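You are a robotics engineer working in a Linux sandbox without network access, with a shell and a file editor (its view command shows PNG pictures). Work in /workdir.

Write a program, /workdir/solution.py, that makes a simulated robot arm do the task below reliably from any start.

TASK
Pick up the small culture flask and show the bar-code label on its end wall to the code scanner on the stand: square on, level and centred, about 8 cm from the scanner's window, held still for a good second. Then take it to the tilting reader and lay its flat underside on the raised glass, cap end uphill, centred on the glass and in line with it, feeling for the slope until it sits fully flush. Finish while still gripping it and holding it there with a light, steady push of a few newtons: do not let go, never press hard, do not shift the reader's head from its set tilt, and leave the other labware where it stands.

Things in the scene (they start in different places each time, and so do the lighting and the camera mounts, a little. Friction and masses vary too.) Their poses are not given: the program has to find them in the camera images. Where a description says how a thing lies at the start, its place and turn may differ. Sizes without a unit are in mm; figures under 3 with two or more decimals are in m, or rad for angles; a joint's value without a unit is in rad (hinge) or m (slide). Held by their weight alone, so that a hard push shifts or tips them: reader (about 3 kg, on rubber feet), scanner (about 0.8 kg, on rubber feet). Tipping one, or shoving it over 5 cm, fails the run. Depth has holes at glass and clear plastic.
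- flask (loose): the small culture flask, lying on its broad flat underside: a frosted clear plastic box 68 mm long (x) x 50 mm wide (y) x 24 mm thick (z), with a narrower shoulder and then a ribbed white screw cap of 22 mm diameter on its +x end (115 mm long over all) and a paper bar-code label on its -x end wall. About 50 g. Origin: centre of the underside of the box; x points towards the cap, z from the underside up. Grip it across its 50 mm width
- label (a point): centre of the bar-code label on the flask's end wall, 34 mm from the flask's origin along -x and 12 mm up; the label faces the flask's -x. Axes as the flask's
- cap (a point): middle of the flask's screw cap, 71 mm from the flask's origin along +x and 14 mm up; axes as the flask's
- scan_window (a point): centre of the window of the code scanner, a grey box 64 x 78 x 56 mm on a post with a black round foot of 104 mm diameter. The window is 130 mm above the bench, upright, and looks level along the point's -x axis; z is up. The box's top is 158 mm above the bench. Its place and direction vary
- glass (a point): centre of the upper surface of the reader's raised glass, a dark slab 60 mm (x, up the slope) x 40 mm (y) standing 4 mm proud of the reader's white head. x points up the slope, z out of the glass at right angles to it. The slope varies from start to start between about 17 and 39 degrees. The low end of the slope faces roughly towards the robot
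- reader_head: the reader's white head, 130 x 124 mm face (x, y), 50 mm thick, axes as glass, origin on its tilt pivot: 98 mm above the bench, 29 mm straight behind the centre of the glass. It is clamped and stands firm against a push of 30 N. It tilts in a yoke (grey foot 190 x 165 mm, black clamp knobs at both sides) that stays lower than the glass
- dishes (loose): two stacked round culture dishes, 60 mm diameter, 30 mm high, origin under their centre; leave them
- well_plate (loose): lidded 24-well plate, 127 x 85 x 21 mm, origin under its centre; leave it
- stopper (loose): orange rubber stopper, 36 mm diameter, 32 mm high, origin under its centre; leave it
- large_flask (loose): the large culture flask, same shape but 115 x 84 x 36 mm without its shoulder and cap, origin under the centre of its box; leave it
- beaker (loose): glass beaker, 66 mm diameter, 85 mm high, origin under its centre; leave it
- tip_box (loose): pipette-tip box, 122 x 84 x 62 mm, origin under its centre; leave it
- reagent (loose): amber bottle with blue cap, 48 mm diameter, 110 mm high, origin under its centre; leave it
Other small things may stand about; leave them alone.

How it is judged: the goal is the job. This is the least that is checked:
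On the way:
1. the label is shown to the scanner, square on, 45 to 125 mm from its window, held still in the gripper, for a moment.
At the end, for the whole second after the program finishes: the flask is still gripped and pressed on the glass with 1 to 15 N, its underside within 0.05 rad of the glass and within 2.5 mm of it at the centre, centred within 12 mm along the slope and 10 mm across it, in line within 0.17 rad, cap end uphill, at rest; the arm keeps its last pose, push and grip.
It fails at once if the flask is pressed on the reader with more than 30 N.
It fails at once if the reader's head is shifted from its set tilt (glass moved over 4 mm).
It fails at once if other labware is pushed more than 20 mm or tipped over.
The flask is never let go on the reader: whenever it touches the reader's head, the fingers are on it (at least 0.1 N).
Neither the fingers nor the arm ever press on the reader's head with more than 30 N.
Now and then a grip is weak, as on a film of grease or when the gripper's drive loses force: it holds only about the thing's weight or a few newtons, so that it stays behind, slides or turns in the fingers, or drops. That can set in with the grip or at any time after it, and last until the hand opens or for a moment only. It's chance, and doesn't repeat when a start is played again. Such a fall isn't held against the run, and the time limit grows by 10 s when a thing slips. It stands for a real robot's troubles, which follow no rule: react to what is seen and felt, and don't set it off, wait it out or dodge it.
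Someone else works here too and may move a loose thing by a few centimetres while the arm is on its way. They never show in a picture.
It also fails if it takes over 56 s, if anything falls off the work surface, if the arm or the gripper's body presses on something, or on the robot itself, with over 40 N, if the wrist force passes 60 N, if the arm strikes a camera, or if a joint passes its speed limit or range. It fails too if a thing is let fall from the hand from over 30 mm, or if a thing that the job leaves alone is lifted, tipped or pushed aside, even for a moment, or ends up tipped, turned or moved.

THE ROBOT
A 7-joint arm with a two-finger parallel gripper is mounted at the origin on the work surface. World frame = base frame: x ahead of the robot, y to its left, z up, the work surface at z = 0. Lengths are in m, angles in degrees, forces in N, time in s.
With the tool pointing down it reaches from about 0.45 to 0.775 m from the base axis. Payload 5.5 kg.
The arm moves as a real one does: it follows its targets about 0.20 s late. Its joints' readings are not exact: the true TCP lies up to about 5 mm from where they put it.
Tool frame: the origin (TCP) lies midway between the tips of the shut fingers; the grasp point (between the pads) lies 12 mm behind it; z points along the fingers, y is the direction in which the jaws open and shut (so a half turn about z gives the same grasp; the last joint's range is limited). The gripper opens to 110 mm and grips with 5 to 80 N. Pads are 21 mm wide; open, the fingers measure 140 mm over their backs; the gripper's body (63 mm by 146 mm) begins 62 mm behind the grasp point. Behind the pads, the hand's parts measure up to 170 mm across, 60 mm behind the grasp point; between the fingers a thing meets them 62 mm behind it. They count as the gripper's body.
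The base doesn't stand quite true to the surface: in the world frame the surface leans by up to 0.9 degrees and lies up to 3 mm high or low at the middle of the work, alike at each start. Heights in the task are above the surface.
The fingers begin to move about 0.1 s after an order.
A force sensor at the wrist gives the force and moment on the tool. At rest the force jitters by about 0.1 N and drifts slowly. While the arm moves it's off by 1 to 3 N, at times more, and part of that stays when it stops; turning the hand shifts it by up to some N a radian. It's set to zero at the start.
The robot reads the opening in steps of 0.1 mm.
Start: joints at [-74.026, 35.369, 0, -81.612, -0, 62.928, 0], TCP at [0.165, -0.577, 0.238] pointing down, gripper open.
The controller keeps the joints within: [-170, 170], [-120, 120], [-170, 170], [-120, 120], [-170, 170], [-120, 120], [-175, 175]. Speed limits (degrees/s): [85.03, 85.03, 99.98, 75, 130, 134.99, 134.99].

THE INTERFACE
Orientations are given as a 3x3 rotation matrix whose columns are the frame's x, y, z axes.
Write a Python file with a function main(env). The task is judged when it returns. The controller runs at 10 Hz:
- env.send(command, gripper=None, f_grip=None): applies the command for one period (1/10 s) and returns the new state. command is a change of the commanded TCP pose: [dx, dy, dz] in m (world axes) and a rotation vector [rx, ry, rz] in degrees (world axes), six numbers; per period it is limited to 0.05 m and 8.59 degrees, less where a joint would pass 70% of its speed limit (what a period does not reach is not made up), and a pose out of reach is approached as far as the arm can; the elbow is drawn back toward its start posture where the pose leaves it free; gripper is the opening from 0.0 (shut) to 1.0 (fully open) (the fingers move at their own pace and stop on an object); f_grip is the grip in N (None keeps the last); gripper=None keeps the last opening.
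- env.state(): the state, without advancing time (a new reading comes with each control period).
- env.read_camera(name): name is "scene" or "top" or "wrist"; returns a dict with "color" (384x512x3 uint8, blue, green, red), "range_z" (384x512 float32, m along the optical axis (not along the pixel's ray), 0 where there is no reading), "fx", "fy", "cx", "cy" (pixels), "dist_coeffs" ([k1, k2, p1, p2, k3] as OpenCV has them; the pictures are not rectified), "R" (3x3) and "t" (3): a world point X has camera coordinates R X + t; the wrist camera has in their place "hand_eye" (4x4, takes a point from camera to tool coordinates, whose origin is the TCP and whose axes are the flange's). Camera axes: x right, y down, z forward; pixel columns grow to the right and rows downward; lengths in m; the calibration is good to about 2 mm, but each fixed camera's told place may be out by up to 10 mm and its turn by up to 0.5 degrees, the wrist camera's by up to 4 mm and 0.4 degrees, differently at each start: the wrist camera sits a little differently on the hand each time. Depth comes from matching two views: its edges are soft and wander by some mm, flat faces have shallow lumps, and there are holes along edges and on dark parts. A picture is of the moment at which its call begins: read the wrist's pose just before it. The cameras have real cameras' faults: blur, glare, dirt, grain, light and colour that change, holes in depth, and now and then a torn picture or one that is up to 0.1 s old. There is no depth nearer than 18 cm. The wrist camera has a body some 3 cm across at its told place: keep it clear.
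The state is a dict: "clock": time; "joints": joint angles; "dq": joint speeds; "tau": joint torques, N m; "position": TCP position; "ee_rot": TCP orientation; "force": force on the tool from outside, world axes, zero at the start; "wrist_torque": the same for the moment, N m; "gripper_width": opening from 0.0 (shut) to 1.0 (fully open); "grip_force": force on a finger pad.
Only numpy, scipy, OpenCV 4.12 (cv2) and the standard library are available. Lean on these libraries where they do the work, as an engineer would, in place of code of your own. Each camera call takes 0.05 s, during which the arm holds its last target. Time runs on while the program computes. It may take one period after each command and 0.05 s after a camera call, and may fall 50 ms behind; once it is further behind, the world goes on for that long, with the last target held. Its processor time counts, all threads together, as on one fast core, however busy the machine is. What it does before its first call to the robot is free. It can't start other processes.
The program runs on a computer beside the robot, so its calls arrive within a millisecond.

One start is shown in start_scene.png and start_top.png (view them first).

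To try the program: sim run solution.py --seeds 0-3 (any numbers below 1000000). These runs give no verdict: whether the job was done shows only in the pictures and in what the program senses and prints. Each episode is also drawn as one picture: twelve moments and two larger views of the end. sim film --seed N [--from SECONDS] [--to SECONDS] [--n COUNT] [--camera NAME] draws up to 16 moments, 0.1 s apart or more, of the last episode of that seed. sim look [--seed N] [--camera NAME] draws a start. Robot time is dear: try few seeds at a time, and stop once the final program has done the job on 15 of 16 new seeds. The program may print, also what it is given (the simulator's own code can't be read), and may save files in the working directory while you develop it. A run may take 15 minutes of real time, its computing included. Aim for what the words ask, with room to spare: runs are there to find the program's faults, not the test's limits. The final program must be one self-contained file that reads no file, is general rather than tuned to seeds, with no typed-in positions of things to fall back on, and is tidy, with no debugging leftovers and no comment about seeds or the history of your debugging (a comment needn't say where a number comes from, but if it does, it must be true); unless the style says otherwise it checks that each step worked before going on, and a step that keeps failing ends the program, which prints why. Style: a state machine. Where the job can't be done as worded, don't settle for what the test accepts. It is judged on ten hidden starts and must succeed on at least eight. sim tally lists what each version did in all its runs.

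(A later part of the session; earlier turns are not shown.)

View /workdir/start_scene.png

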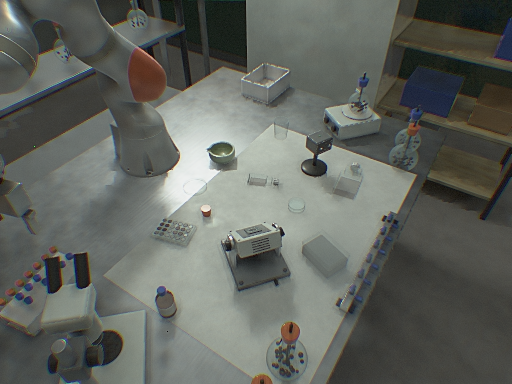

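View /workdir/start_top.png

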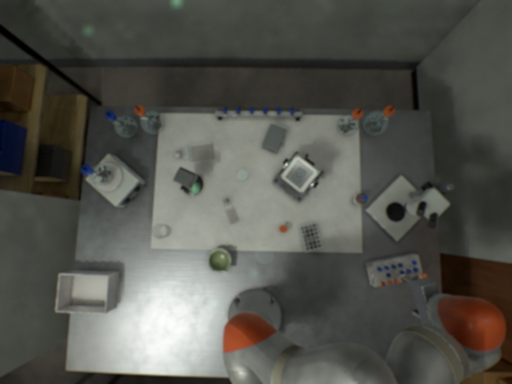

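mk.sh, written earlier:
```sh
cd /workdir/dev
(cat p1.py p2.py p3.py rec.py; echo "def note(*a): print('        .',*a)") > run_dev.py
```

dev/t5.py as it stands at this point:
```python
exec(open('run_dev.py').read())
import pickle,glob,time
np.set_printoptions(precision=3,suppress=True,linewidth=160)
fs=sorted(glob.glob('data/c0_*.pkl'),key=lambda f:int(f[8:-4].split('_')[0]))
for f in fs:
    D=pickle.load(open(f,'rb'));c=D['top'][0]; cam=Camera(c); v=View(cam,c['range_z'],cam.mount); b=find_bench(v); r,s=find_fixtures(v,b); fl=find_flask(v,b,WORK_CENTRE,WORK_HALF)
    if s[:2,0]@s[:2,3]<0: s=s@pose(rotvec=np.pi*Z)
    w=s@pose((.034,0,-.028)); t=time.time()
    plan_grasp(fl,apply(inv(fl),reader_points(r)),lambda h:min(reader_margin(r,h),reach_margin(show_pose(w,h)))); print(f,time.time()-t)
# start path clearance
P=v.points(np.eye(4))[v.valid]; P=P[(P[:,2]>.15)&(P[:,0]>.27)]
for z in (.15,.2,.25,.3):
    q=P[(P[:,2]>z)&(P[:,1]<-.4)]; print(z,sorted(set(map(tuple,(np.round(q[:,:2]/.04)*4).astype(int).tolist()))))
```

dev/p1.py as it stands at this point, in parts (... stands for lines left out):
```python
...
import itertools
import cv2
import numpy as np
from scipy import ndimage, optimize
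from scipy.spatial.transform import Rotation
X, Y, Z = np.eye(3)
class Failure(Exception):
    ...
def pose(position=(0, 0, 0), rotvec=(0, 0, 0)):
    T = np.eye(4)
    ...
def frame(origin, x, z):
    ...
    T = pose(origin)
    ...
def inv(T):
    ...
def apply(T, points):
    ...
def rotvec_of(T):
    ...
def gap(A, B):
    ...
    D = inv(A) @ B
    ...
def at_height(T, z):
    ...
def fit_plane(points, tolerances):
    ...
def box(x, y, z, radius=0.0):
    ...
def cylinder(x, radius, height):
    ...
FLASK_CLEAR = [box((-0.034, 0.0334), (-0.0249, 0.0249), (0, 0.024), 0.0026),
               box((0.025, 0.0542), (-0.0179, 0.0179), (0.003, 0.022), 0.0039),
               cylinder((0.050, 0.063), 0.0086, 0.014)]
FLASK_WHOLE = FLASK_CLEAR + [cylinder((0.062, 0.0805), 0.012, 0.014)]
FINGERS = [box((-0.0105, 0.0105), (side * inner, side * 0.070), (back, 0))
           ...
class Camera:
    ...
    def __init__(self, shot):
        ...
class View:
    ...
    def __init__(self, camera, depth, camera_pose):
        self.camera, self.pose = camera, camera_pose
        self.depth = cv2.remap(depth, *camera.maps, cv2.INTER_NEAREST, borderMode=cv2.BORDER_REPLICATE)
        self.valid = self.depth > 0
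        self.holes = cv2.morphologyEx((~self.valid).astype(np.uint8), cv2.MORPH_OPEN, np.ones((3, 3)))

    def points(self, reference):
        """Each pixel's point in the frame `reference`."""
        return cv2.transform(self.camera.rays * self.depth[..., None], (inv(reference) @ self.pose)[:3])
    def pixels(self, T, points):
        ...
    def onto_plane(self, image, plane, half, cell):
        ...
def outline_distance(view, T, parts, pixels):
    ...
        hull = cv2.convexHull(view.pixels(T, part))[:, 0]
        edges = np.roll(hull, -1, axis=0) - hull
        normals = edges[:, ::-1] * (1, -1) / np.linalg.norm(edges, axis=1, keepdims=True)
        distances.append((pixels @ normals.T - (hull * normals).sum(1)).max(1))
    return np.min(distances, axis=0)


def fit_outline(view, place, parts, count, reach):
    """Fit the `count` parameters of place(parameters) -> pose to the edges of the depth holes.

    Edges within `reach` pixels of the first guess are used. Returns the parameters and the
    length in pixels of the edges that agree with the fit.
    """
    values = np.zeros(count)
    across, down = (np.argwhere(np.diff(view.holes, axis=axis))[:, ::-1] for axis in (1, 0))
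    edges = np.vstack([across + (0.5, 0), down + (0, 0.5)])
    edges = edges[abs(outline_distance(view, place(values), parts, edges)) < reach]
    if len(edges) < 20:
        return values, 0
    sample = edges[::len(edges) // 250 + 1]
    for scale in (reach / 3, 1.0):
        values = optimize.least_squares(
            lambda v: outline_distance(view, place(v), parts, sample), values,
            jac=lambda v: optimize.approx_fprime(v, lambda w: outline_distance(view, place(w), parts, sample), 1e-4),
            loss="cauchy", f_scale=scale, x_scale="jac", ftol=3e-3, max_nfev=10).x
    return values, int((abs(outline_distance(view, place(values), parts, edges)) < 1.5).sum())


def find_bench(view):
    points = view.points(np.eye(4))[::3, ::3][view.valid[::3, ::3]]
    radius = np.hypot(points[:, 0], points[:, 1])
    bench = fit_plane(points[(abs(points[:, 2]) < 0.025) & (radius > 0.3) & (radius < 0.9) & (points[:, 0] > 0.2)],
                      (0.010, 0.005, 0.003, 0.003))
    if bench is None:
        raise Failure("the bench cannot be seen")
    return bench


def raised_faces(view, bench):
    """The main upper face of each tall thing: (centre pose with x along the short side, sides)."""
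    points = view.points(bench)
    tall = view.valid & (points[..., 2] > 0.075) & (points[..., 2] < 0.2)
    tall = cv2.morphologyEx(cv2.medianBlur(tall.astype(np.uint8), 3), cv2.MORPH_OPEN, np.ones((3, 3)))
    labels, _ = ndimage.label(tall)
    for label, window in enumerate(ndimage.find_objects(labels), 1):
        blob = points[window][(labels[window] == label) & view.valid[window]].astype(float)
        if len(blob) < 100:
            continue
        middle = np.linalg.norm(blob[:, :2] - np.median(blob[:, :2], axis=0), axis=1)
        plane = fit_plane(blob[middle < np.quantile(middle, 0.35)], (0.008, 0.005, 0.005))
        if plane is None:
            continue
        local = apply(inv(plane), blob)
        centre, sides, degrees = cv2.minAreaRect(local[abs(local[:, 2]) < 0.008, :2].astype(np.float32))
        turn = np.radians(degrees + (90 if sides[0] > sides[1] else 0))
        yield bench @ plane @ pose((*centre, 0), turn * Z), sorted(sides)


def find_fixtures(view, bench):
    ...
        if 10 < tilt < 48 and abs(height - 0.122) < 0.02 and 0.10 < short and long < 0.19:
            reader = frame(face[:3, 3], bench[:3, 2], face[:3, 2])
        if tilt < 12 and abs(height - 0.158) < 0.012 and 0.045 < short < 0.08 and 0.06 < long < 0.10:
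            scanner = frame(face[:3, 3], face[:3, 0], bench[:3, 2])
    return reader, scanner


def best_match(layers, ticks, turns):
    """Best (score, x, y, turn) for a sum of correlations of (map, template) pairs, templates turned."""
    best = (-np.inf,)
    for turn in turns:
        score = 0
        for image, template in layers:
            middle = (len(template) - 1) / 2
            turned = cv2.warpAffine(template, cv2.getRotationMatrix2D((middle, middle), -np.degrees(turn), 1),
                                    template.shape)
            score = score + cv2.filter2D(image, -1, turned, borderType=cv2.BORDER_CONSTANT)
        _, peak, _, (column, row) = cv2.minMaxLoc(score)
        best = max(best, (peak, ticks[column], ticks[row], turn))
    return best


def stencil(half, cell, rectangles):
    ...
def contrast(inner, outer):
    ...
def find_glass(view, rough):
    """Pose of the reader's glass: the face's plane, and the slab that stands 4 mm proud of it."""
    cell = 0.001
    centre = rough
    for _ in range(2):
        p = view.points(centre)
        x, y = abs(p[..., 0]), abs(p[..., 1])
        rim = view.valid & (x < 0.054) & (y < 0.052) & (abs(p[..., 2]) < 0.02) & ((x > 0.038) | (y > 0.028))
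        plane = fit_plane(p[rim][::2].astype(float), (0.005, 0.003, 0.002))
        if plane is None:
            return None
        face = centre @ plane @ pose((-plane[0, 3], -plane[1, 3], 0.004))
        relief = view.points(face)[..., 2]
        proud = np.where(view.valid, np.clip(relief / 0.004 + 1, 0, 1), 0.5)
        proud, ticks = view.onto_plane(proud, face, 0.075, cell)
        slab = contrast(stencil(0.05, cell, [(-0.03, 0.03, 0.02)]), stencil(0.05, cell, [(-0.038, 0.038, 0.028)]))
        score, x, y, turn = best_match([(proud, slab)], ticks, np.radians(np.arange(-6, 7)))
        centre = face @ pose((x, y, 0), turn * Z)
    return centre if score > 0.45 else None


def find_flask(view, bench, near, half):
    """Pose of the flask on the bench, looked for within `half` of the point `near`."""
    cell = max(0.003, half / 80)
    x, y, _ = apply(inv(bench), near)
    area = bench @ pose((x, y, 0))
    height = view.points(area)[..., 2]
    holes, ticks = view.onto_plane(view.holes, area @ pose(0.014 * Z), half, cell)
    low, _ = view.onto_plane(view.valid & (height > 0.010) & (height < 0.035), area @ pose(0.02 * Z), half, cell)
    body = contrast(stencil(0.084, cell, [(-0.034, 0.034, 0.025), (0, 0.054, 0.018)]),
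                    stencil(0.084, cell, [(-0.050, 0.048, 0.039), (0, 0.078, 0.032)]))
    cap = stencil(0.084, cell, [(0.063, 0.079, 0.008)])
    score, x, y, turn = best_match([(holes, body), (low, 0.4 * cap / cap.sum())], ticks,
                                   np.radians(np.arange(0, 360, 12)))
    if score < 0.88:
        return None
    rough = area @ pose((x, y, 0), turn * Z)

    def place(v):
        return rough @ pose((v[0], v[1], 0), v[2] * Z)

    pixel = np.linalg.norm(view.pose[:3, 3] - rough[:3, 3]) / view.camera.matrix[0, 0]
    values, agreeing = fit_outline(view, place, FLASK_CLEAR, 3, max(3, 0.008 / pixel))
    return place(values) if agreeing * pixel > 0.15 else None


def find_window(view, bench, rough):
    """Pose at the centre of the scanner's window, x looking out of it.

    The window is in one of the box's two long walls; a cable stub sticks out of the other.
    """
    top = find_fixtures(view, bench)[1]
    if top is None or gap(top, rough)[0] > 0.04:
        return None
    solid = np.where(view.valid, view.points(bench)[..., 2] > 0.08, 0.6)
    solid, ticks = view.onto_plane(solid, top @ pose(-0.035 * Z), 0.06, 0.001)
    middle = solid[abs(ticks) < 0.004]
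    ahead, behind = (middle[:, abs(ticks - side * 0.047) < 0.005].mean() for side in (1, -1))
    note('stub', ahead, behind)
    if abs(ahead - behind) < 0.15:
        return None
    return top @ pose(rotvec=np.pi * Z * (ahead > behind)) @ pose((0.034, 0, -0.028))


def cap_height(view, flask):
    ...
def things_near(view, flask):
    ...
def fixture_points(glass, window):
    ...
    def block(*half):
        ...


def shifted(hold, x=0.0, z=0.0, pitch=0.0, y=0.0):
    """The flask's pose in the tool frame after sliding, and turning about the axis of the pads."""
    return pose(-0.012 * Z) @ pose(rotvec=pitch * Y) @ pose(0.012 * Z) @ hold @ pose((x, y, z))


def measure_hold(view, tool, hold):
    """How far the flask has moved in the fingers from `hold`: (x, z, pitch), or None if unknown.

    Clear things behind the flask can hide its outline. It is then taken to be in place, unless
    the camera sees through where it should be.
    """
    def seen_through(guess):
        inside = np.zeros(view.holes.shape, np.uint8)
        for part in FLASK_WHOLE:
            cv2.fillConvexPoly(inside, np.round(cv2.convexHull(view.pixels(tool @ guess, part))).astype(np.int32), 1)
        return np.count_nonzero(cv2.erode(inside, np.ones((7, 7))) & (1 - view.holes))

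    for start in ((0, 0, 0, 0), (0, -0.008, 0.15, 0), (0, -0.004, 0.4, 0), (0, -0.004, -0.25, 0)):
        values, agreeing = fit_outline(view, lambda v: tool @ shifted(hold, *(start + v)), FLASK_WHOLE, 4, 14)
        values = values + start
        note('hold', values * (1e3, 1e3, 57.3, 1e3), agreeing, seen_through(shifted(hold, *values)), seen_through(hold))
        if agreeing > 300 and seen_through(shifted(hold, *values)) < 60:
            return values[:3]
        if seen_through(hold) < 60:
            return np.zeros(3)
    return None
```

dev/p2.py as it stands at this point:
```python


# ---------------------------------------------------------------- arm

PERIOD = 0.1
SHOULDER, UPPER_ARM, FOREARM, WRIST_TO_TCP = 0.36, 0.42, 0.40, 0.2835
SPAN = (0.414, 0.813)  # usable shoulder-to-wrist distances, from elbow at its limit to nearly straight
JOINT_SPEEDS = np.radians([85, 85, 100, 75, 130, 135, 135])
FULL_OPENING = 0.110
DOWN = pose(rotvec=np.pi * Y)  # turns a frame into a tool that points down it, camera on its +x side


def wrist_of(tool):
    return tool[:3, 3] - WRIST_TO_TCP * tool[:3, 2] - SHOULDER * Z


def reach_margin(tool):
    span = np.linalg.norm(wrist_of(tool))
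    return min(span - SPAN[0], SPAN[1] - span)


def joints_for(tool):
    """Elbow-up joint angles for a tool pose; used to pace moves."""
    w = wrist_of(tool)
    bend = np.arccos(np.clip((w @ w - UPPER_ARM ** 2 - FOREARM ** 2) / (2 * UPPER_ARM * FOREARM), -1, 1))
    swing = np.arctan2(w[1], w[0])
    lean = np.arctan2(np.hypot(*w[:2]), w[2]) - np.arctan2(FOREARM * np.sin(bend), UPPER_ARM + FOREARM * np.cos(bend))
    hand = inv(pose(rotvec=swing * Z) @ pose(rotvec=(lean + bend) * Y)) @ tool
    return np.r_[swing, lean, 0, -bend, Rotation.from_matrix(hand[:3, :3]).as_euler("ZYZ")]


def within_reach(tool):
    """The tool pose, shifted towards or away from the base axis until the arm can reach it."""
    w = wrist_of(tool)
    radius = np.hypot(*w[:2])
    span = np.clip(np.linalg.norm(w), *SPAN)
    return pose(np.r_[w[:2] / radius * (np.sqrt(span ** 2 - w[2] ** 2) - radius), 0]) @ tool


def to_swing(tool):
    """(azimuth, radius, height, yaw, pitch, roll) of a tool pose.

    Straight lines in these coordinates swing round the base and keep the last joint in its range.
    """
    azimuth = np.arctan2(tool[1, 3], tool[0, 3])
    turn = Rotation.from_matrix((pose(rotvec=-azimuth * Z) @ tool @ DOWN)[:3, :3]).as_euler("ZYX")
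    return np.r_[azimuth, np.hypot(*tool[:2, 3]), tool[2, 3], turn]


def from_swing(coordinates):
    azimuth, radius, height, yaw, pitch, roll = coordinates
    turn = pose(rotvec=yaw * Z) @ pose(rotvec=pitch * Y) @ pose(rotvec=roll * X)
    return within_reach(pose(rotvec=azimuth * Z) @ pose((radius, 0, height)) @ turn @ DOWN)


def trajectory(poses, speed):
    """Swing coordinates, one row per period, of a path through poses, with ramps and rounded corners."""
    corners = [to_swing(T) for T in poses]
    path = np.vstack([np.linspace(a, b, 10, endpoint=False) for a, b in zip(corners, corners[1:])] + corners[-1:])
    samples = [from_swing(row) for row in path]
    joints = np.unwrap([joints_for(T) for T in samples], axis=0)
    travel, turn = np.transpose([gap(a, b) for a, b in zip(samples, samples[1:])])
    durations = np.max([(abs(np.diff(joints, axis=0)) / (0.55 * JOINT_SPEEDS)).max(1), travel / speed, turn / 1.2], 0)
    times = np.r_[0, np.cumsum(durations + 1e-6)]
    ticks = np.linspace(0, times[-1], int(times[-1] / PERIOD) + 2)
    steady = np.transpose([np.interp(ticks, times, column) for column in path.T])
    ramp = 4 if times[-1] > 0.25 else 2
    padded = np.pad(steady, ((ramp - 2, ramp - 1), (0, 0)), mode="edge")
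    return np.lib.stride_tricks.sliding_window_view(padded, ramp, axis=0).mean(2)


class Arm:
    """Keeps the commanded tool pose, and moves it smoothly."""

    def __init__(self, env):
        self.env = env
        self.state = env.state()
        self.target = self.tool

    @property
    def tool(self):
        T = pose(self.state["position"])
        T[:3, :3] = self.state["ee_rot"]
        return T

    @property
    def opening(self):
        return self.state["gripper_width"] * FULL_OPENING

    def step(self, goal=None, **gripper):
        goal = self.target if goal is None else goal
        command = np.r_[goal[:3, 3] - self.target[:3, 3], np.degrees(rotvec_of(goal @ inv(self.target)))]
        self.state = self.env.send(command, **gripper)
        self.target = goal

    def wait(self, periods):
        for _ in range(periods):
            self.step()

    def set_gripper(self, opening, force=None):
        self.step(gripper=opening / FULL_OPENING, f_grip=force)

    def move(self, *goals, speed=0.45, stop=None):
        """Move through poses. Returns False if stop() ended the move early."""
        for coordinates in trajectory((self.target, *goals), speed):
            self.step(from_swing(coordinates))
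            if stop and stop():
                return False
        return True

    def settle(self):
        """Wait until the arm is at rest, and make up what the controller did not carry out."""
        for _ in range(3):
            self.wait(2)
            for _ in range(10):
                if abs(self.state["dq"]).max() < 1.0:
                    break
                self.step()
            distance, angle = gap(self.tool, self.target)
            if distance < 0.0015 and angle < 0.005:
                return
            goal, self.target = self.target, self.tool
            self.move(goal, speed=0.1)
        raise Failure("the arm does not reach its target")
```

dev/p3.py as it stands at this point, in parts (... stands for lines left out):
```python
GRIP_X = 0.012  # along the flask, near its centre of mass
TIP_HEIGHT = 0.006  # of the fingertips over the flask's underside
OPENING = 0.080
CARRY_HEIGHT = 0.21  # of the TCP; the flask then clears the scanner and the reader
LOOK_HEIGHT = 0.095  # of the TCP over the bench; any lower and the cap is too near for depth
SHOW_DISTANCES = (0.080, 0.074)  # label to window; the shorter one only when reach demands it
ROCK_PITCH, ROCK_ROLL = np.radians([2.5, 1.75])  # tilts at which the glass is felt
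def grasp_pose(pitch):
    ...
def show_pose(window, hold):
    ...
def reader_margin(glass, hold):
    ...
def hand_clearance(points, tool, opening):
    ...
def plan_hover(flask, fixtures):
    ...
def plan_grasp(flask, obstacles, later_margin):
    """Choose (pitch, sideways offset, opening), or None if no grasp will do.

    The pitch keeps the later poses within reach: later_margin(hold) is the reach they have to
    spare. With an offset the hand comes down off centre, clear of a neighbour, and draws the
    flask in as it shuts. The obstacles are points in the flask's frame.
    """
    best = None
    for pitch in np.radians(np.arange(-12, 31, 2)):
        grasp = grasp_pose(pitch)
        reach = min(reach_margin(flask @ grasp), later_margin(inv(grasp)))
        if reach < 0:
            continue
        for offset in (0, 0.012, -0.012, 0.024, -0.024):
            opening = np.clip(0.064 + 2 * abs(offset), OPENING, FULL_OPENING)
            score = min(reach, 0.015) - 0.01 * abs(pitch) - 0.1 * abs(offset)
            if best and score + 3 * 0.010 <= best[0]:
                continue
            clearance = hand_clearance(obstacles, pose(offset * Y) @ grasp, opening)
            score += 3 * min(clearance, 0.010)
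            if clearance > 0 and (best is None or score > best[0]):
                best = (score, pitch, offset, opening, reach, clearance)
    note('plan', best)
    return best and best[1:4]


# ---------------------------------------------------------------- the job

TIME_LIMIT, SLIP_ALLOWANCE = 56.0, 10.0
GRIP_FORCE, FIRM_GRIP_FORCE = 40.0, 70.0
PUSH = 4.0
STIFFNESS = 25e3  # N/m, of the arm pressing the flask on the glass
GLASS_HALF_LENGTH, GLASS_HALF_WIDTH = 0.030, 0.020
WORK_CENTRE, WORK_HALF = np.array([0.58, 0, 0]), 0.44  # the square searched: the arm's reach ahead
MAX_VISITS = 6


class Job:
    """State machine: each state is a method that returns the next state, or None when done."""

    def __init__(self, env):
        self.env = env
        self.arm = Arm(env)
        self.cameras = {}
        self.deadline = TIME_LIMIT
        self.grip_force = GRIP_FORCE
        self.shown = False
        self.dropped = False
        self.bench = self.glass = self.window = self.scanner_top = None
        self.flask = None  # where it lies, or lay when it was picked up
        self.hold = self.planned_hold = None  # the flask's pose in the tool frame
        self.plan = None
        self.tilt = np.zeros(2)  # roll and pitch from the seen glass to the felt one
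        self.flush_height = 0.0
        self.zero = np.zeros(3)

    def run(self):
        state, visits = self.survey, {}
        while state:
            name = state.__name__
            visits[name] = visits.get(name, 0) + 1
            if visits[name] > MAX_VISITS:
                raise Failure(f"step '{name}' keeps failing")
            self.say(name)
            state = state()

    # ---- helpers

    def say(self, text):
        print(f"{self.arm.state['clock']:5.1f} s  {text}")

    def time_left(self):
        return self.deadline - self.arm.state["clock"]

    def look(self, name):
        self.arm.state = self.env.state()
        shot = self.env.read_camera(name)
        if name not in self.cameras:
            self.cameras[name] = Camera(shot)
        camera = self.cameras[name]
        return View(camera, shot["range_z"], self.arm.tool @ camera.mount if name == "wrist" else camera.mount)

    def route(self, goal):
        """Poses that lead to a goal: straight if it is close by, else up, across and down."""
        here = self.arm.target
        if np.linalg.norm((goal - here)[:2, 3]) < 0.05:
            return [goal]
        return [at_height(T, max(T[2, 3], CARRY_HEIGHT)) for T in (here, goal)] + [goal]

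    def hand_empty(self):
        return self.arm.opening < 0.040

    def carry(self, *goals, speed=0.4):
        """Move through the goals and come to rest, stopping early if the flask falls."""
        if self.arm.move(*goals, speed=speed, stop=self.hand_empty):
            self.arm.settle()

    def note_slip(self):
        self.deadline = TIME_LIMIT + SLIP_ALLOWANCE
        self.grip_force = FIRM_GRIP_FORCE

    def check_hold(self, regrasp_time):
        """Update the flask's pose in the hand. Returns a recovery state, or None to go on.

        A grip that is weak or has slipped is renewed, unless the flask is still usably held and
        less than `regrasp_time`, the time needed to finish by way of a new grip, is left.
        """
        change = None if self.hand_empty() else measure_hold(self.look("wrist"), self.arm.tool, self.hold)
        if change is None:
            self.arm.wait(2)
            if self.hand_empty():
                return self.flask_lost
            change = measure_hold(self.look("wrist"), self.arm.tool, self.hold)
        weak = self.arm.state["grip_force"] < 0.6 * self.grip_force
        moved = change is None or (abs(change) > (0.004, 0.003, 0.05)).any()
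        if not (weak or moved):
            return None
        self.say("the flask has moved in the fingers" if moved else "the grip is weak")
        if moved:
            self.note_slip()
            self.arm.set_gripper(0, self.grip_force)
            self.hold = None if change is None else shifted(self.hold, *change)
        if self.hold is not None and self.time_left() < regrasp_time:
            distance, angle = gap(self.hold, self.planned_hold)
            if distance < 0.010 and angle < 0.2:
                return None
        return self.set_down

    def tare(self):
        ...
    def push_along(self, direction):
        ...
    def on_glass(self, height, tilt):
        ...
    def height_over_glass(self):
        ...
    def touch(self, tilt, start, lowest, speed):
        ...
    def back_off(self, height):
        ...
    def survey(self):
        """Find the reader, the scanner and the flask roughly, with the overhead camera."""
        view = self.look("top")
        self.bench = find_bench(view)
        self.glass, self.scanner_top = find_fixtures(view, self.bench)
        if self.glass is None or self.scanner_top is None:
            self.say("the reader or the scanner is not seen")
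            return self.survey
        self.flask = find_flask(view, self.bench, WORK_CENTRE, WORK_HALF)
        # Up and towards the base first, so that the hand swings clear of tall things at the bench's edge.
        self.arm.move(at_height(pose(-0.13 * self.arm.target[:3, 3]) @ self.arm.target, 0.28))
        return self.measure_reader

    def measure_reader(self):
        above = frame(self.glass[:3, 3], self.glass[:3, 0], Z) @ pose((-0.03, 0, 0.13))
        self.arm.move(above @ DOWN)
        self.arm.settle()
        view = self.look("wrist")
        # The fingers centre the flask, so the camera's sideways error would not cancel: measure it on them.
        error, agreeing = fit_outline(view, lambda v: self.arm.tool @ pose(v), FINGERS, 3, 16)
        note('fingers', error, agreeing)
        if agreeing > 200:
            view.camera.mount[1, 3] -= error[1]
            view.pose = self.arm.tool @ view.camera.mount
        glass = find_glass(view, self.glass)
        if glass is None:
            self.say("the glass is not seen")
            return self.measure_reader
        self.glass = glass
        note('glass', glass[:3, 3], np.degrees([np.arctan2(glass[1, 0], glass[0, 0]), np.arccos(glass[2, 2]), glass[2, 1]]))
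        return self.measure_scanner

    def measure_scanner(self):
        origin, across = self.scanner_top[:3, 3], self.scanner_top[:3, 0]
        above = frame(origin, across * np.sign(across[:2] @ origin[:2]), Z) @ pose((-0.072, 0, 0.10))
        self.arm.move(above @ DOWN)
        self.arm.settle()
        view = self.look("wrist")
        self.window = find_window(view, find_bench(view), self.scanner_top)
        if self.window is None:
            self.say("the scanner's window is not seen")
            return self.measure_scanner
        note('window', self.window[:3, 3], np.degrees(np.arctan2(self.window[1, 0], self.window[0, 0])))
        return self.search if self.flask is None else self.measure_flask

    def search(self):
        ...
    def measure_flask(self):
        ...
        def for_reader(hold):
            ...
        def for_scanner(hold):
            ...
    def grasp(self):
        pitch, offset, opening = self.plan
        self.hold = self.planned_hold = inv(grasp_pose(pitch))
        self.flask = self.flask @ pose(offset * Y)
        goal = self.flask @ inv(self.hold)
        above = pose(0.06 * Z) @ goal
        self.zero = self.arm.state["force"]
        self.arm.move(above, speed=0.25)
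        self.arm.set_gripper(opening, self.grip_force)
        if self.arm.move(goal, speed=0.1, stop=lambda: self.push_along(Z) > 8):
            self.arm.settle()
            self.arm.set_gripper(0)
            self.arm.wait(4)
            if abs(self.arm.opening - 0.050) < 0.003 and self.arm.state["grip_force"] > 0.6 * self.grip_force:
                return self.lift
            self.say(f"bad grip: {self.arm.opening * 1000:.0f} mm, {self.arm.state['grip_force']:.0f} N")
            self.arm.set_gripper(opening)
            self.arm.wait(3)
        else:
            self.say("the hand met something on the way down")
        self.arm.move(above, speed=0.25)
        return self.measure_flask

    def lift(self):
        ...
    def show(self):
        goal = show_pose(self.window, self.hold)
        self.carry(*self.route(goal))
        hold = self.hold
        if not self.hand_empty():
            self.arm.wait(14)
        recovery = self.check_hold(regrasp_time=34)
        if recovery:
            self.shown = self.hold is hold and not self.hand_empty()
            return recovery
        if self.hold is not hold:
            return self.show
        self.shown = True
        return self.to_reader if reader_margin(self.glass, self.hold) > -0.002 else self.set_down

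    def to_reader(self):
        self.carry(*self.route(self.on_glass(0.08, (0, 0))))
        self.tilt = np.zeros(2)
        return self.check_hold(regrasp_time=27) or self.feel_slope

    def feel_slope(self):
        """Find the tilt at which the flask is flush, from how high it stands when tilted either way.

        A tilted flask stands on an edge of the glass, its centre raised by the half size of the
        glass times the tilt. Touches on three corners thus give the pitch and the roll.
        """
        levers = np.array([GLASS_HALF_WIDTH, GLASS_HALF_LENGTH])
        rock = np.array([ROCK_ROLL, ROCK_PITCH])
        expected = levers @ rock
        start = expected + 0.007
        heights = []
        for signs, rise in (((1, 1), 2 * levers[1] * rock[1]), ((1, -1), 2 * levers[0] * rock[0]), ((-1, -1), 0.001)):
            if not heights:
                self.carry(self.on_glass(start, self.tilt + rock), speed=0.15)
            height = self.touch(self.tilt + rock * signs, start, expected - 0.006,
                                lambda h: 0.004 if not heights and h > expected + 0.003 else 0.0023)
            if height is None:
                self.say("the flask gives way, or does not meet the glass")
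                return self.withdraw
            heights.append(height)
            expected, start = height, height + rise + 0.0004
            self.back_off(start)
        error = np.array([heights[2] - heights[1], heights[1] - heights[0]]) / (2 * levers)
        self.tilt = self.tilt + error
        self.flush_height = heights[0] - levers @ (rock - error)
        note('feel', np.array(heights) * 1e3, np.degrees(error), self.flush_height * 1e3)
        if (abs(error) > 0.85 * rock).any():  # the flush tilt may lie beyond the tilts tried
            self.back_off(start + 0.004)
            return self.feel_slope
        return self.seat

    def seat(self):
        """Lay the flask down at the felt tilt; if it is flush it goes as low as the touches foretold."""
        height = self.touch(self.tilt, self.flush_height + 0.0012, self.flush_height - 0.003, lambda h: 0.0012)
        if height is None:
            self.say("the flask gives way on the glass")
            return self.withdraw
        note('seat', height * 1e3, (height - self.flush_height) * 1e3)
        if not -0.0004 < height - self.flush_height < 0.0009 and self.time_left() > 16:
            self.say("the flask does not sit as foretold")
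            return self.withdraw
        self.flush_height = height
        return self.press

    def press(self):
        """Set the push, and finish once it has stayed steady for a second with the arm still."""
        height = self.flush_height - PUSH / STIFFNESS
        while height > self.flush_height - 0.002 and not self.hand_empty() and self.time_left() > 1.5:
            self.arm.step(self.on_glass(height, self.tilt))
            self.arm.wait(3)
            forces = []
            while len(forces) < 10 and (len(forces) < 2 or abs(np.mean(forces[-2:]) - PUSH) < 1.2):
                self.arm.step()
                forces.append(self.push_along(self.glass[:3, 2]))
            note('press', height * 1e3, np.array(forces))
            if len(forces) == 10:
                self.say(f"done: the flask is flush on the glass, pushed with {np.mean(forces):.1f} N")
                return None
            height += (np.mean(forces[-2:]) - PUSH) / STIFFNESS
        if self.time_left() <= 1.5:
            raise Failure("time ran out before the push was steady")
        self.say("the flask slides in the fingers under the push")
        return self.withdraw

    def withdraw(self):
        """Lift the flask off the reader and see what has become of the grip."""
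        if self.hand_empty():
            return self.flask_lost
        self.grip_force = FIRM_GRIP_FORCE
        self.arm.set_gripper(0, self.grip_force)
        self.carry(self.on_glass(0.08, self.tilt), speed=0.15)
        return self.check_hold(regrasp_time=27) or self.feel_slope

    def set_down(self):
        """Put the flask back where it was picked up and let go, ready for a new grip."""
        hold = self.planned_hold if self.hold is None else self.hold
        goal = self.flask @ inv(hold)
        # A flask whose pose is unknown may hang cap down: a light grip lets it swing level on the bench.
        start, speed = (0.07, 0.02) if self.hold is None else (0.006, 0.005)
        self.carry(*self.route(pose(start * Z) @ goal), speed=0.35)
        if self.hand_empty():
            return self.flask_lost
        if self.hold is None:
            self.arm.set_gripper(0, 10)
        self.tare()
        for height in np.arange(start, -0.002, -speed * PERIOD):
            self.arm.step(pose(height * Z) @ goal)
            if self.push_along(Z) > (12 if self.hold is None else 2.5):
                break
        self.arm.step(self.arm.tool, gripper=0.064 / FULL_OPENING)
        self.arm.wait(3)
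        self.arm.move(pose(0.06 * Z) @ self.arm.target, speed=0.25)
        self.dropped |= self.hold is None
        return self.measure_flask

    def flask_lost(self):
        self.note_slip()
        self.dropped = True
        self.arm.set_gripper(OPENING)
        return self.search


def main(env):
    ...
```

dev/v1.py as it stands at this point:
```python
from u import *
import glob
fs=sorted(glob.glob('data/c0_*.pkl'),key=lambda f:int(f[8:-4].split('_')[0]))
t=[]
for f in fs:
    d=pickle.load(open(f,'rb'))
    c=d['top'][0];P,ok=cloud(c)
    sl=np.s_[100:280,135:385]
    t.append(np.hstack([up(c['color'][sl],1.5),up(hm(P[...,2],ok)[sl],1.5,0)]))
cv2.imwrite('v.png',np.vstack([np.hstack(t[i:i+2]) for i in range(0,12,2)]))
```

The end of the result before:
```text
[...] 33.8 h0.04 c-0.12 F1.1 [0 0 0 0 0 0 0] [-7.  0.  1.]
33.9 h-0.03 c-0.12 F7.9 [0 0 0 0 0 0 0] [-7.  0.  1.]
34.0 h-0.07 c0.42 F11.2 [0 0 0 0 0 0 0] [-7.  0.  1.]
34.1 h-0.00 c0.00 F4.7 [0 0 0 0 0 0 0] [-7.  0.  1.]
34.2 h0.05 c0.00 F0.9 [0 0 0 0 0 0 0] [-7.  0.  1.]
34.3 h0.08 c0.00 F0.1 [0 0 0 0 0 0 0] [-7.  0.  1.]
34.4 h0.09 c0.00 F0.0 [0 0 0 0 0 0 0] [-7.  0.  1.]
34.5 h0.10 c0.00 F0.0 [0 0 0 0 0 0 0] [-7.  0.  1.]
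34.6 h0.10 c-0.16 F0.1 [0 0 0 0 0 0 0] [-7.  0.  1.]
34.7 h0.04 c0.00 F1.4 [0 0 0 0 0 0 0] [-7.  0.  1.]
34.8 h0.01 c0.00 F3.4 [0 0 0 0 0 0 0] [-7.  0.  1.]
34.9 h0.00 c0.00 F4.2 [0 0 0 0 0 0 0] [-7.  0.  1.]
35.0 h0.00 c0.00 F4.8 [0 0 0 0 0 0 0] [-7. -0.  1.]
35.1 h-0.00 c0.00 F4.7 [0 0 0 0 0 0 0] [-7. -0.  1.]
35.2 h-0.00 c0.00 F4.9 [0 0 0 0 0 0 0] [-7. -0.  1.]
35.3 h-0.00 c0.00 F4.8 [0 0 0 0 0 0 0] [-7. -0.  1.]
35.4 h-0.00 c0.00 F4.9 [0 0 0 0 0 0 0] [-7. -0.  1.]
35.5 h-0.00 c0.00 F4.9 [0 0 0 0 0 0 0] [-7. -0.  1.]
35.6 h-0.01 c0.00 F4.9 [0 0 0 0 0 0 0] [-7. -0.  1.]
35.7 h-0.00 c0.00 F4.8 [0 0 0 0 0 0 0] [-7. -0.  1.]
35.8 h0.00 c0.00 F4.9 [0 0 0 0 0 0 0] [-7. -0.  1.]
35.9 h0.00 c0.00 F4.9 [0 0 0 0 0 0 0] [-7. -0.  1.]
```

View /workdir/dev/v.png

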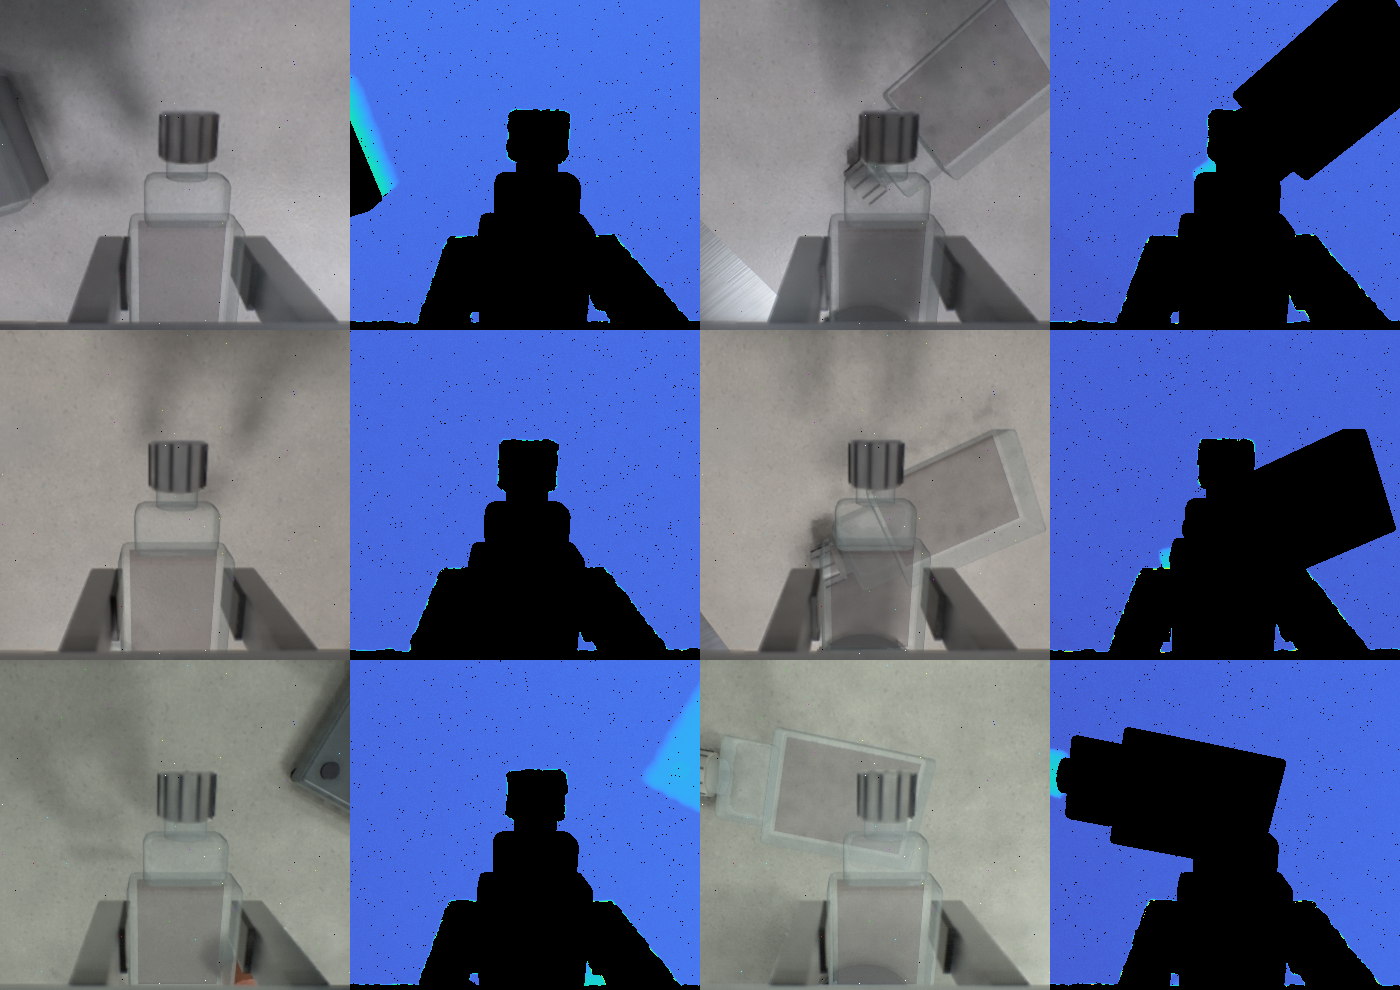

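```bash
cd /workdir/dev; cat > t7.py <<'E'
exec(open('run_dev.py').read())
import pickle,glob
np.set_printoptions(precision=2,suppress=True,linewidth=160)
def tool(st):
    T=pose(st['position']); T[:3,:3]=st['ee_rot']; return T
for f in ['245','1611','4011','5235','317','4391','257']:
    D=pickle.load(open('data/r_%s.pkl'%f,'rb')); ref=None; H=inv(grasp_pose(np.radians(10 if f=='245' else 0))); print(f)
    for n,st,c in D['shots']:
        if n!='wrist': continue
        if st['gripper_width']>.5: ref=None; continue
        cam=Camera(c); v=View(cam,c['range_z'],cam.mount)
        if ref is None:
            p,k=fit_outline(v,lambda p:shifted(H,*p),FLASK_WHOLE,4,14); ref=shifted(H,*p); print('  ref',p*(1e3,1e3,57.3,1e3),k); continue
        p,k=fit_outline(v,lambda p:shifted(ref,*p),FLASK_WHOLE,3,14)
        a,d=(np.argwhere(np.diff(v.holes,axis=ax))[:,::-1] for ax in (1,0)); e=np.vstack([a+(.5,0),d+(0,.5)])
        d0,d1=(outline_distance(v,T,FLASK_WHOLE,e) for T in (ref,shifted(ref,*p)))
        print('     %.1f'%st['clock'],p*(1e3,1e3,57.3),k,(abs(d0)<1.5).sum(),'gain',(np.exp(-d1**2/2).sum()-np.exp(-d0**2/2).sum()).round())
E
python3 t7.py
```

```text
245
  ref [0.81 0.93 0.41 2.37] 509
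     16.9 [-0.1  -0.29 -0.42] 499 502 gain 5.0
     20.9 [0.02 0.13 0.22] 497 493 gain -2.0
1611
  ref [ 0.32  1.63  2.21 -0.85] 428
     15.2 [ 0.04 -0.    0.08] 388 387 gain 0.0
     17.8 [0.15 0.37 0.71] 426 410 gain 2.0
4011
  ref [ 0.4  -0.08 -0.06 -1.49] 485
     23.1 [-0.09 -0.18 -0.28] 346 344 gain 2.0
     29.6 [-0.03  0.03 -0.19] 492 494 gain 1.0
5235
  ref [ 0.56  1.76 -0.23  1.09] 476
     16.8 [-0.2  -0.77 -0.93] 307 308 gain 11.0
     19.4 [-0.17 -0.4  -1.01] 473 477 gain 13.0
317
  ref [ 0.09  1.49 -1.12 -1.81] 481
     19.2 [ 0.08 -0.18  0.37] 352 353 gain 2.0
  ref [-0.22  1.44 -0.15 -1.88] 474
     32.8 [ 0.03 -0.05 -0.7 ] 331 331 gain -1.0
     35.0 [-0.07 -0.25 -0.31] 335 336 gain 2.0
     38.5 [-0.02 -0.07 -0.64] 465 463 gain 6.0
4391
  ref [0.21 0.26 0.02 2.18] 454
     16.4 [ 0.12 -5.96 -0.5 ] 313 230 gain 100.0
  ref [ 0.05 -0.28 -0.19  2.24] 448
     30.2 [ 0.08  0.56 -0.93] 307 305 gain 3.0
     33.5 [0.13 0.48 0.29] 456 451 gain -3.0
257
  ref [ 0.21 -0.14  0.02 -1.37] 481
     15.4 [ -0.5    3.25 -10.63] 179 214 gain -45.0
     18.6 [ 0.06  0.2  -0.55] 464 456 gain 2.0
```

```bash
cd /workdir/dev; cat > ed.py <<'E'
def sub(s,a,b):
    assert s.count(a)==1,(s.count(a),a); return s.replace(a,b)
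def between(s,a,b,new):
    i=s.index(a); j=s.index(b,i) if b else len(s); return s[:i]+new+s[j:]
E
python3 - <<'E'
from ed import *
s=open('p1.py').read()
s=between(s,"def fit_outline","def find_bench",'''def outline_support(view, T, parts):
    """Length in pixels of the hole edges that lie on the outline of parts posed at T."""
    return np.count_nonzero(abs(outline_distance(view, T, parts, view.edges)) < 1.5)


def fit_outline(view, place, parts, count, reach):
    """Fit the `count` parameters of place(parameters) -> pose to the edges of the depth holes.

    Edges within `reach` pixels of the first guess are used. Returns the parameters and their support.
    """
    values = np.zeros(count)
    edges = view.edges[abs(outline_distance(view, place(values), parts, view.edges)) < reach]
    if len(edges) < 20:
        return values, 0
    sample = edges[::len(edges) // 250 + 1]

    def misfit(v):
        return outline_distance(view, place(v), parts, sample)

    for scale in (reach / 3, 1.0):
        values = optimize.least_squares(misfit, values, jac=lambda v: optimize.approx_fprime(v, misfit, 1e-4),
                                        loss="cauchy", f_scale=scale, x_scale="jac", ftol=3e-3, max_nfev=10).x
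    return values, outline_support(view, place(values), parts)


''')
s=sub(s,"cv2.MORPH_OPEN, np.ones((3, 3)))\n\n    def points",'''cv2.MORPH_OPEN, np.ones((3, 3)))
        across, down = (np.argwhere(np.diff(self.holes, axis=axis))[:, ::-1] for axis in (1, 0))
        self.edges = np.vstack([across + (0.5, 0), down + (0, 0.5)])

    def points''')
s=between(s,"def raised_faces","def best_match",'''def raised_faces(view, bench, low, high):
    """The main flat face of each thing seen between two heights.

    Yields its centre pose (x along the short side), its sides, its height and its tilt in degrees.
    """
    def tidy(mask):
        return cv2.morphologyEx(cv2.medianBlur(mask.astype(np.uint8), 3), cv2.MORPH_OPEN, np.ones((3, 3)))

    cloud = view.points(bench)
    labels, _ = ndimage.label(tidy(view.valid & (cloud[..., 2] > low) & (cloud[..., 2] < high)))
    for label, window in enumerate(ndimage.find_objects(labels), 1):
        points, blob = cloud[window].astype(float), (labels[window] == label) & view.valid[window]
        if blob.sum() < 100:
            continue
        spread = np.linalg.norm(points[..., :2] - np.median(points[blob, :2], axis=0), axis=2)
        plane = fit_plane(points[blob & (spread < np.quantile(spread[blob], 0.35))], (0.008, 0.005, 0.005))
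        if plane is None:
            continue
        local = apply(inv(plane), points)
        flat = blob & (abs(local[..., 2]) < 0.008)
        patches, count = ndimage.label(tidy(flat))
        if count == 0:
            continue
        flat &= patches == np.bincount(patches.ravel())[1:].argmax() + 1
        centre, sides, degrees = cv2.minAreaRect(local[flat, :2].astype(np.float32))
        face = plane @ pose((*centre, 0), np.radians(degrees + (90 if sides[0] > sides[1] else 0)) * Z)
        if 0.35 < np.hypot(*(bench @ face)[:2, 3]) < 0.85:
            yield bench @ face, sorted(sides), face[2, 3], np.degrees(np.arccos(min(face[2, 2], 1)))


def find_reader(view, bench):
    """Rough pose of the reader's face, x uphill."""
    for face, (short, long), height, tilt in raised_faces(view, bench, 0.075, 0.2):
        if 10 < tilt < 48 and abs(height - 0.122) < 0.02 and 0.10 < short and long < 0.19:
            return frame(face[:3, 3], bench[:3, 2], face[:3, 2])
    return None


def find_scanner_top(view, bench):
    """Pose of the top of the scanner's box, x at right angles to the window, either way round."""
    for face, (short, long), height, tilt in raised_faces(view, bench, 0.135, 0.18):
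        if tilt < 12 and abs(height - 0.158) < 0.012 and 0.045 < short < 0.08 and 0.06 < long < 0.10:
            return frame(face[:3, 3], face[:3, 0], bench[:3, 2])
    return None


''')
s=sub(s,'''    top = find_fixtures(view, bench)[1]
    if top is None or gap(top, rough)[0] > 0.04:''','''    top = find_scanner_top(view, bench)
    if top is None or gap(top, rough)[0] > 0.04:''')
s=sub(s,"    return centre if score > 0.45 else None","    note('slab', score)\n    return centre if score > 0.35 else None")
s=sub(s,"    if score < 0.88:","    note('flask score', score)\n    if score < 0.88:")
s=s.replace("agreeing","support")
s=between(s,"def measure_hold",None,'''def measure_hold(view, tool, seen, first):
    """How far the flask has moved in the fingers from the pose `seen`: (x, z, pitch, y), or None if unknown.

    Clear things behind the flask can hide part of its outline, so a move counts only if it fits
    the outline clearly better, or if the camera sees through where the flask should be. The
    `first` look at a grip needs a full outline instead, and also settles y.
    """
    def covers(guess):
        inside = np.zeros(view.holes.shape, np.uint8)
        for part in FLASK_WHOLE:
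            cv2.fillConvexPoly(inside, np.round(cv2.convexHull(view.pixels(tool @ guess, part))).astype(np.int32), 1)
        return np.count_nonzero(cv2.erode(inside, np.ones((7, 7))) & (1 - view.holes)) < 60

    def fit(start):
        def full(v):
            return np.r_[start, 0] + np.r_[v, 0][:4]

        values, support = fit_outline(view, lambda v: tool @ shifted(seen, *full(v)), FLASK_WHOLE, 3 + first, 14)
        note('hold', full(values) * (1e3, 1e3, 57.3, 1e3), support)
        return full(values), support * covers(shifted(seen, *full(values)))

    values, support = fit((0, 0, 0))
    if covers(seen):
        needed = 350 if first else max(200, outline_support(view, tool @ seen, FLASK_WHOLE) + 35)
        return values if support > needed else np.zeros(4)
    for start in ((0, -0.008, 0.15), (0, -0.004, 0.4), (0, -0.004, -0.25), (-0.012, 0, 0), (0.012, 0, 0)):
        if support > 350:
            break
        values, support = max((values, support), fit(start), key=lambda result: result[1])
    return values if support > 230 else None
''')
open('p1.py','w').write(s)

s=open('p2.py').read()
s=sub(s,"JOINT_SPEEDS = np.radians([85, 85, 100, 75, 130, 135, 135])","ARM_SPEEDS, WRIST_SPEED = 0.55 * np.radians([85, 85, 75]), 0.55 * np.radians(130)  # joints 1, 2, 4; 5 to 7")
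s=between(s,"def joints_for","def within_reach",'''def posture(tool):
    """Elbow-up angles of joints 1, 2 and 4 for a tool pose, and the hand's turn on the forearm."""
    w = wrist_of(tool)
    bend = np.arccos(np.clip((w @ w - UPPER_ARM ** 2 - FOREARM ** 2) / (2 * UPPER_ARM * FOREARM), -1, 1))
    swing = np.arctan2(w[1], w[0])
    lean = np.arctan2(np.hypot(*w[:2]), w[2]) - np.arctan2(FOREARM * np.sin(bend), UPPER_ARM + FOREARM * np.cos(bend))
    return np.array([swing, lean, bend]), inv(pose(rotvec=swing * Z) @ pose(rotvec=(lean + bend) * Y)) @ tool


''')
s=between(s,"    joints = np.unwrap","    times =",'''    joints, hands = zip(*map(posture, samples))
    travel, turn = np.transpose([gap(a, b) for a, b in zip(samples, samples[1:])])
    durations = np.max([(abs(np.diff(joints, axis=0)) / ARM_SPEEDS).max(1),
                        [gap(a, b)[1] / WRIST_SPEED for a, b in zip(hands, hands[1:])],
                        travel / speed, turn * 0.35 / speed], axis=0)
''')
s=between(s,"            self.wait(2)\n            for _ in range(10)","            distance, angle = gap(self.tool, self.target)",'''            self.step()
            for _ in range(12):
                before = self.tool
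                self.step()
                distance, angle = gap(before, self.tool)
                if distance < 0.0004 and angle < 0.0015:
                    break
''')
open('p2.py','w').write(s)

s=open('p3.py').read()
s=sub(s,"TIME_LIMIT, SLIP_ALLOWANCE = 56.0, 10.0","TIME_LIMIT = 56.0")
s=sub(s,"        self.deadline = TIME_LIMIT\n","        self.visits = {}\n")
s=sub(s,"STIFFNESS = 25e3  # N/m, of the arm pressing the flask on the glass","STIFFNESS = 45e3  # N/m, of the arm pressing the flask on the glass\nCORNER_GIVE = 0.0003  # how much further a touch on a corner sinks in than a flat one")
s=sub(s,"        self.plan = None\n","        self.seen_hold = None  # the same as the wrist camera sees it\n        self.plan = None\n")
s=between(s,"        state, visits = self.survey","    # ---- helpers",'''        state = self.survey
        while state:
            name = state.__name__
            self.visits[name] = self.visits.get(name, 0) + 1
            if self.visits[name] > MAX_VISITS:
                raise Failure(f"step '{name}' keeps failing")
            self.say(name)
            state = state()

''')
s=sub(s,"self.deadline - self","TIME_LIMIT - self")
s=between(s,"    def note_slip","    def tare",'''    def squeeze(self):
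        self.grip_force = FIRM_GRIP_FORCE
        self.arm.set_gripper(0, self.grip_force)

    def check_hold(self, regrasp_time):
        """Update the flask's pose in the hand. Returns a recovery state, or None to go on.

        A grip that is weak or has slipped is renewed, unless the flask is still usably held and
        less than `regrasp_time`, the time needed to finish by way of a new grip, is left.
        """
        first = self.seen_hold is None
        seen = self.hold if first else self.seen_hold
        for _ in range(2):
            if self.hand_empty():
                return self.flask_lost
            change = measure_hold(self.look("wrist"), self.arm.tool, seen, first)
            if change is not None:
                self.seen_hold = shifted(seen, *change)
                break
            self.arm.step()
        noise = (0.003, 0.0035, 0.07) if first else (0.002, 0.002, 0.035)
        if change is None or (abs(change[:3]) > noise).any():
            self.say("the flask has moved in the fingers")
            self.hold = None if change is None else shifted(self.hold, *change[:3])
            self.squeeze()
        elif self.arm.state["grip_force"] < 0.6 * self.grip_force:
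            self.say("the grip is weak")
            self.squeeze()
        else:
            return None
        if self.hold is not None and self.time_left() < regrasp_time:
            distance, angle = gap(self.hold, self.planned_hold)
            if distance < 0.008 and angle < 0.2:
                return None
        return self.set_down

''')
s=sub(s,"self.glass, self.scanner_top = find_fixtures(view, self.bench)","self.glass, self.scanner_top = find_reader(view, self.bench), find_scanner_top(view, self.bench)")
s=sub(s,'''        above = frame(self.glass[:3, 3], self.glass[:3, 0], Z) @ pose((-0.03, 0, 0.13))
''','''        above = frame(self.glass[:3, 3], self.glass[:3, 0], Z) @ pose((-0.03, self.sidestep("measure_reader"), 0.13))
''')
s=sub(s,'''@ pose((-0.072, 0, 0.10))
        self.arm.move(above @ DOWN)''','''
        self.arm.move(above @ pose((-0.072, self.sidestep("measure_scanner"), 0.10)) @ DOWN)''').replace("Z) \n","Z)\n")
s=sub(s,"    def route(",'''    def sidestep(self, name):
        """A different viewpoint for each new try of a state, to get out of glare."""
        tries = self.visits[name]
        return 0.02 * (tries // 2) * (-1) ** tries

    def route(''')
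s=s.replace("agreeing","support")
s=sub(s,"        self.flask = self.flask @ pose(offset * Y)\n","        self.seen_hold = None\n        self.flask = self.flask @ pose(offset * Y)\n")
s=sub(s,"regrasp_time=34","regrasp_time=31")
s=sub(s,'''        return self.check_hold(regrasp_time=27) or self.feel_slope

    def feel''','''        return self.check_hold(regrasp_time=25) or self.feel_slope

    def feel''')
s=between(s,"        levers = np.array","        error = np.array",'''        levers = np.array([GLASS_HALF_WIDTH, GLASS_HALF_LENGTH])
        rock = np.array([ROCK_ROLL, ROCK_PITCH])
        expected = levers @ rock
        start, lowest = expected + 0.007, expected - 0.005
        self.carry(self.on_glass(start, self.tilt + rock), speed=0.15)
        heights = []
        # Each touch comes with the most that the height can change at the next one.
        for signs, change in (((1, 1), 2 * levers[1] * rock[1]), ((1, -1), 2 * levers[0] * rock[0]), ((-1, -1), 0)):
            height = self.touch(self.tilt + rock * signs, start, lowest,
                                lambda h: 0.004 if not heights and h > expected + 0.003 else 0.0023)
            if height is None:
                self.say("the flask gives way, or does not meet the glass")
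                return self.withdraw
            heights.append(height)
            start, lowest = height + change + 0.0004, height - change - 0.001
            self.back_off(max(start, height + 0.0015))
''')
s=sub(s,"levers @ (rock - error)\n","levers @ (rock - error) + CORNER_GIVE\n")
s=sub(s,"self.flush_height + 0.0012, self.flush_height - 0.003, lambda h: 0.0012)","self.flush_height + 0.0006, self.flush_height - 0.002, lambda h: 0.0008)")
s=sub(s,"not -0.0004 < height - self.flush_height < 0.0009","abs(height - self.flush_height) > 0.0006")
s=between(s,"        height = self.flush_height - PUSH","    def set_down",'''        height = self.flush_height - PUSH / STIFFNESS
        for attempt in range(8):
            self.arm.step(self.on_glass(height, self.tilt))
            self.arm.wait(3)
            forces = []
            while len(forces) < 2 or abs(np.mean(forces[-2:]) - PUSH) < 1:
                if len(forces) == 10:
                    note('press', height * 1e3, np.array(forces))
                    self.say(f"done: the flask is flush on the glass, pushed with {np.mean(forces):.1f} N")
                    return None
                self.arm.step()
                forces.append(self.push_along(self.glass[:3, 2]))
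            note('press', height * 1e3, np.array(forces))
            if self.hand_empty():
                break
            height += (np.mean(forces[-2:]) - PUSH) / STIFFNESS
            if attempt == 3:
                self.squeeze()
        self.say("the grip does not bear the push")
        return self.withdraw

    def withdraw(self):
        """Lift the flask off the reader and see what has become of the grip."""
        if self.hand_empty():
            return self.flask_lost
        self.squeeze()
        self.carry(self.on_glass(0.08, self.tilt), speed=0.15)
        retry = self.feel_slope if self.visits["withdraw"] % 2 else self.set_down
        return self.check_hold(regrasp_time=16) or retry

''')
s=sub(s,"else (0.006, 0.005)","else (0.009, 0.006)")
s=sub(s,"        self.note_slip()\n        self.dropped","        self.grip_force = FIRM_GRIP_FORCE\n        self.dropped")
open('p3.py','w').write(s)
E
sh mk.sh
cat > t8.py <<'E'
exec(open('run_dev.py').read())
import pickle,glob,time
np.set_printoptions(precision=3,suppress=True,linewidth=160)
for f in sorted(glob.glob('data/c0_*.pkl')):
    D=pickle.load(open(f,'rb'));c=D['top'][1]; cam=Camera(c); v=View(cam,c['range_z'],cam.mount); b=find_bench(v); r,s=find_reader(v,b),find_scanner_top(v,b); fl=find_flask(v,b,WORK_CENTRE,WORK_HALF)
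    d=c['range_z'].copy(); u=v.pixels(fl,np.array([.02,0,0])).astype(int); bz=np.median(d[u[1]-20:u[1]+20,u[0]-20:u[0]+20]); d[u[1]-15:u[1]+16,u[0]-15:u[0]+16]=bz
    print(f,r[:3,3],s[:3,3],'without flask:',find_flask(View(cam,d,cam.mount),b,WORK_CENTRE,WORK_HALF))
E
python3 t8.py
```

```text
        . flask score 1.156500220298767
        . flask score 0.8231617212295532
data/c0_0.pkl [ 0.537 -0.352  0.129] [0.567 0.29  0.16 ] without flask: None
        . flask score 1.1426384449005127
        . flask score 0.7947567701339722
data/c0_10_257.pkl [ 0.58  -0.277  0.13 ] [0.524 0.276 0.157] without flask: None
        . flask score 1.1823028326034546
        . flask score 0.8154061436653137
data/c0_11_4391.pkl [ 0.563 -0.262  0.127] [0.588 0.38  0.159] without flask: None
        . flask score 1.1808948516845703
        . flask score 0.9846441149711609
data/c0_1_245.pkl [ 0.484 -0.084  0.122] [0.51  0.491 0.154] without flask: [[-0.868 -0.497  0.005  0.632]
 [ 0.497 -0.868  0.003  0.074]
 [ 0.003  0.005  1.    -0.005]
 [ 0.     0.     0.     1.   ]]
        . flask score 1.1773293018341064
        . flask score 0.8477287292480469
data/c0_2_3636.pkl [ 0.607 -0.34   0.135] [0.557 0.408 0.163] without flask: None
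        . flask score 1.1149702072143555
        . flask score 0.7725526094436646
data/c0_3_1754.pkl [ 0.598 -0.338  0.134] [0.538 0.387 0.159] without flask: None
        . flask score 1.178847312927246
        . flask score 0.7726181745529175
data/c0_4_1189.pkl [ 0.559 -0.152  0.12 ] [0.53  0.373 0.149] without flask: None
        . flask score 1.1360595226287842
        . flask score 0.7884718179702759
data/c0_5_1611.pkl [ 0.502 -0.157  0.121] [0.58  0.309 0.151] without flask: None
        . flask score 1.1475205421447754
        . flask score 0.7381206154823303
data/c0_6_4011.pkl [ 0.595 -0.159  0.129] [0.548 0.378 0.156] without flask: None
        . flask score 1.2234315872192383
        . flask score 1.008439064025879
data/c0_7_2129.pkl [ 0.485 -0.221  0.129] [0.54  0.424 0.156] without flask: [[-0.509  0.861 -0.002  0.653]
 [-0.861 -0.509  0.011  0.097]
 [ 0.009  0.007  1.     0.001]
 [ 0.     0.     0.     1.   ]]
        . flask score 1.161871075630188
        . flask score 0.8987128734588623
data/c0_8_5235.pkl [ 0.604 -0.278  0.132] [0.579 0.284 0.163] without flask: [[-0.765  0.644  0.004  0.616]
 [-0.644 -0.765  0.01   0.063]
 [ 0.01   0.005  1.     0.008]
 [ 0.     0.     0.     1.   ]]
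        . flask score 1.119004726409912
        . flask score 0.8977673649787903
data/c0_9_317.pkl [ 0.677 -0.205  0.123] [0.574 0.463 0.152] without flask: [[-1.     0.019  0.003  0.841]
 [-0.019 -1.     0.011 -0.017]
 [ 0.003  0.011  1.    -0.   ]
 [ 0.     0.     0.     1.   ]]
```

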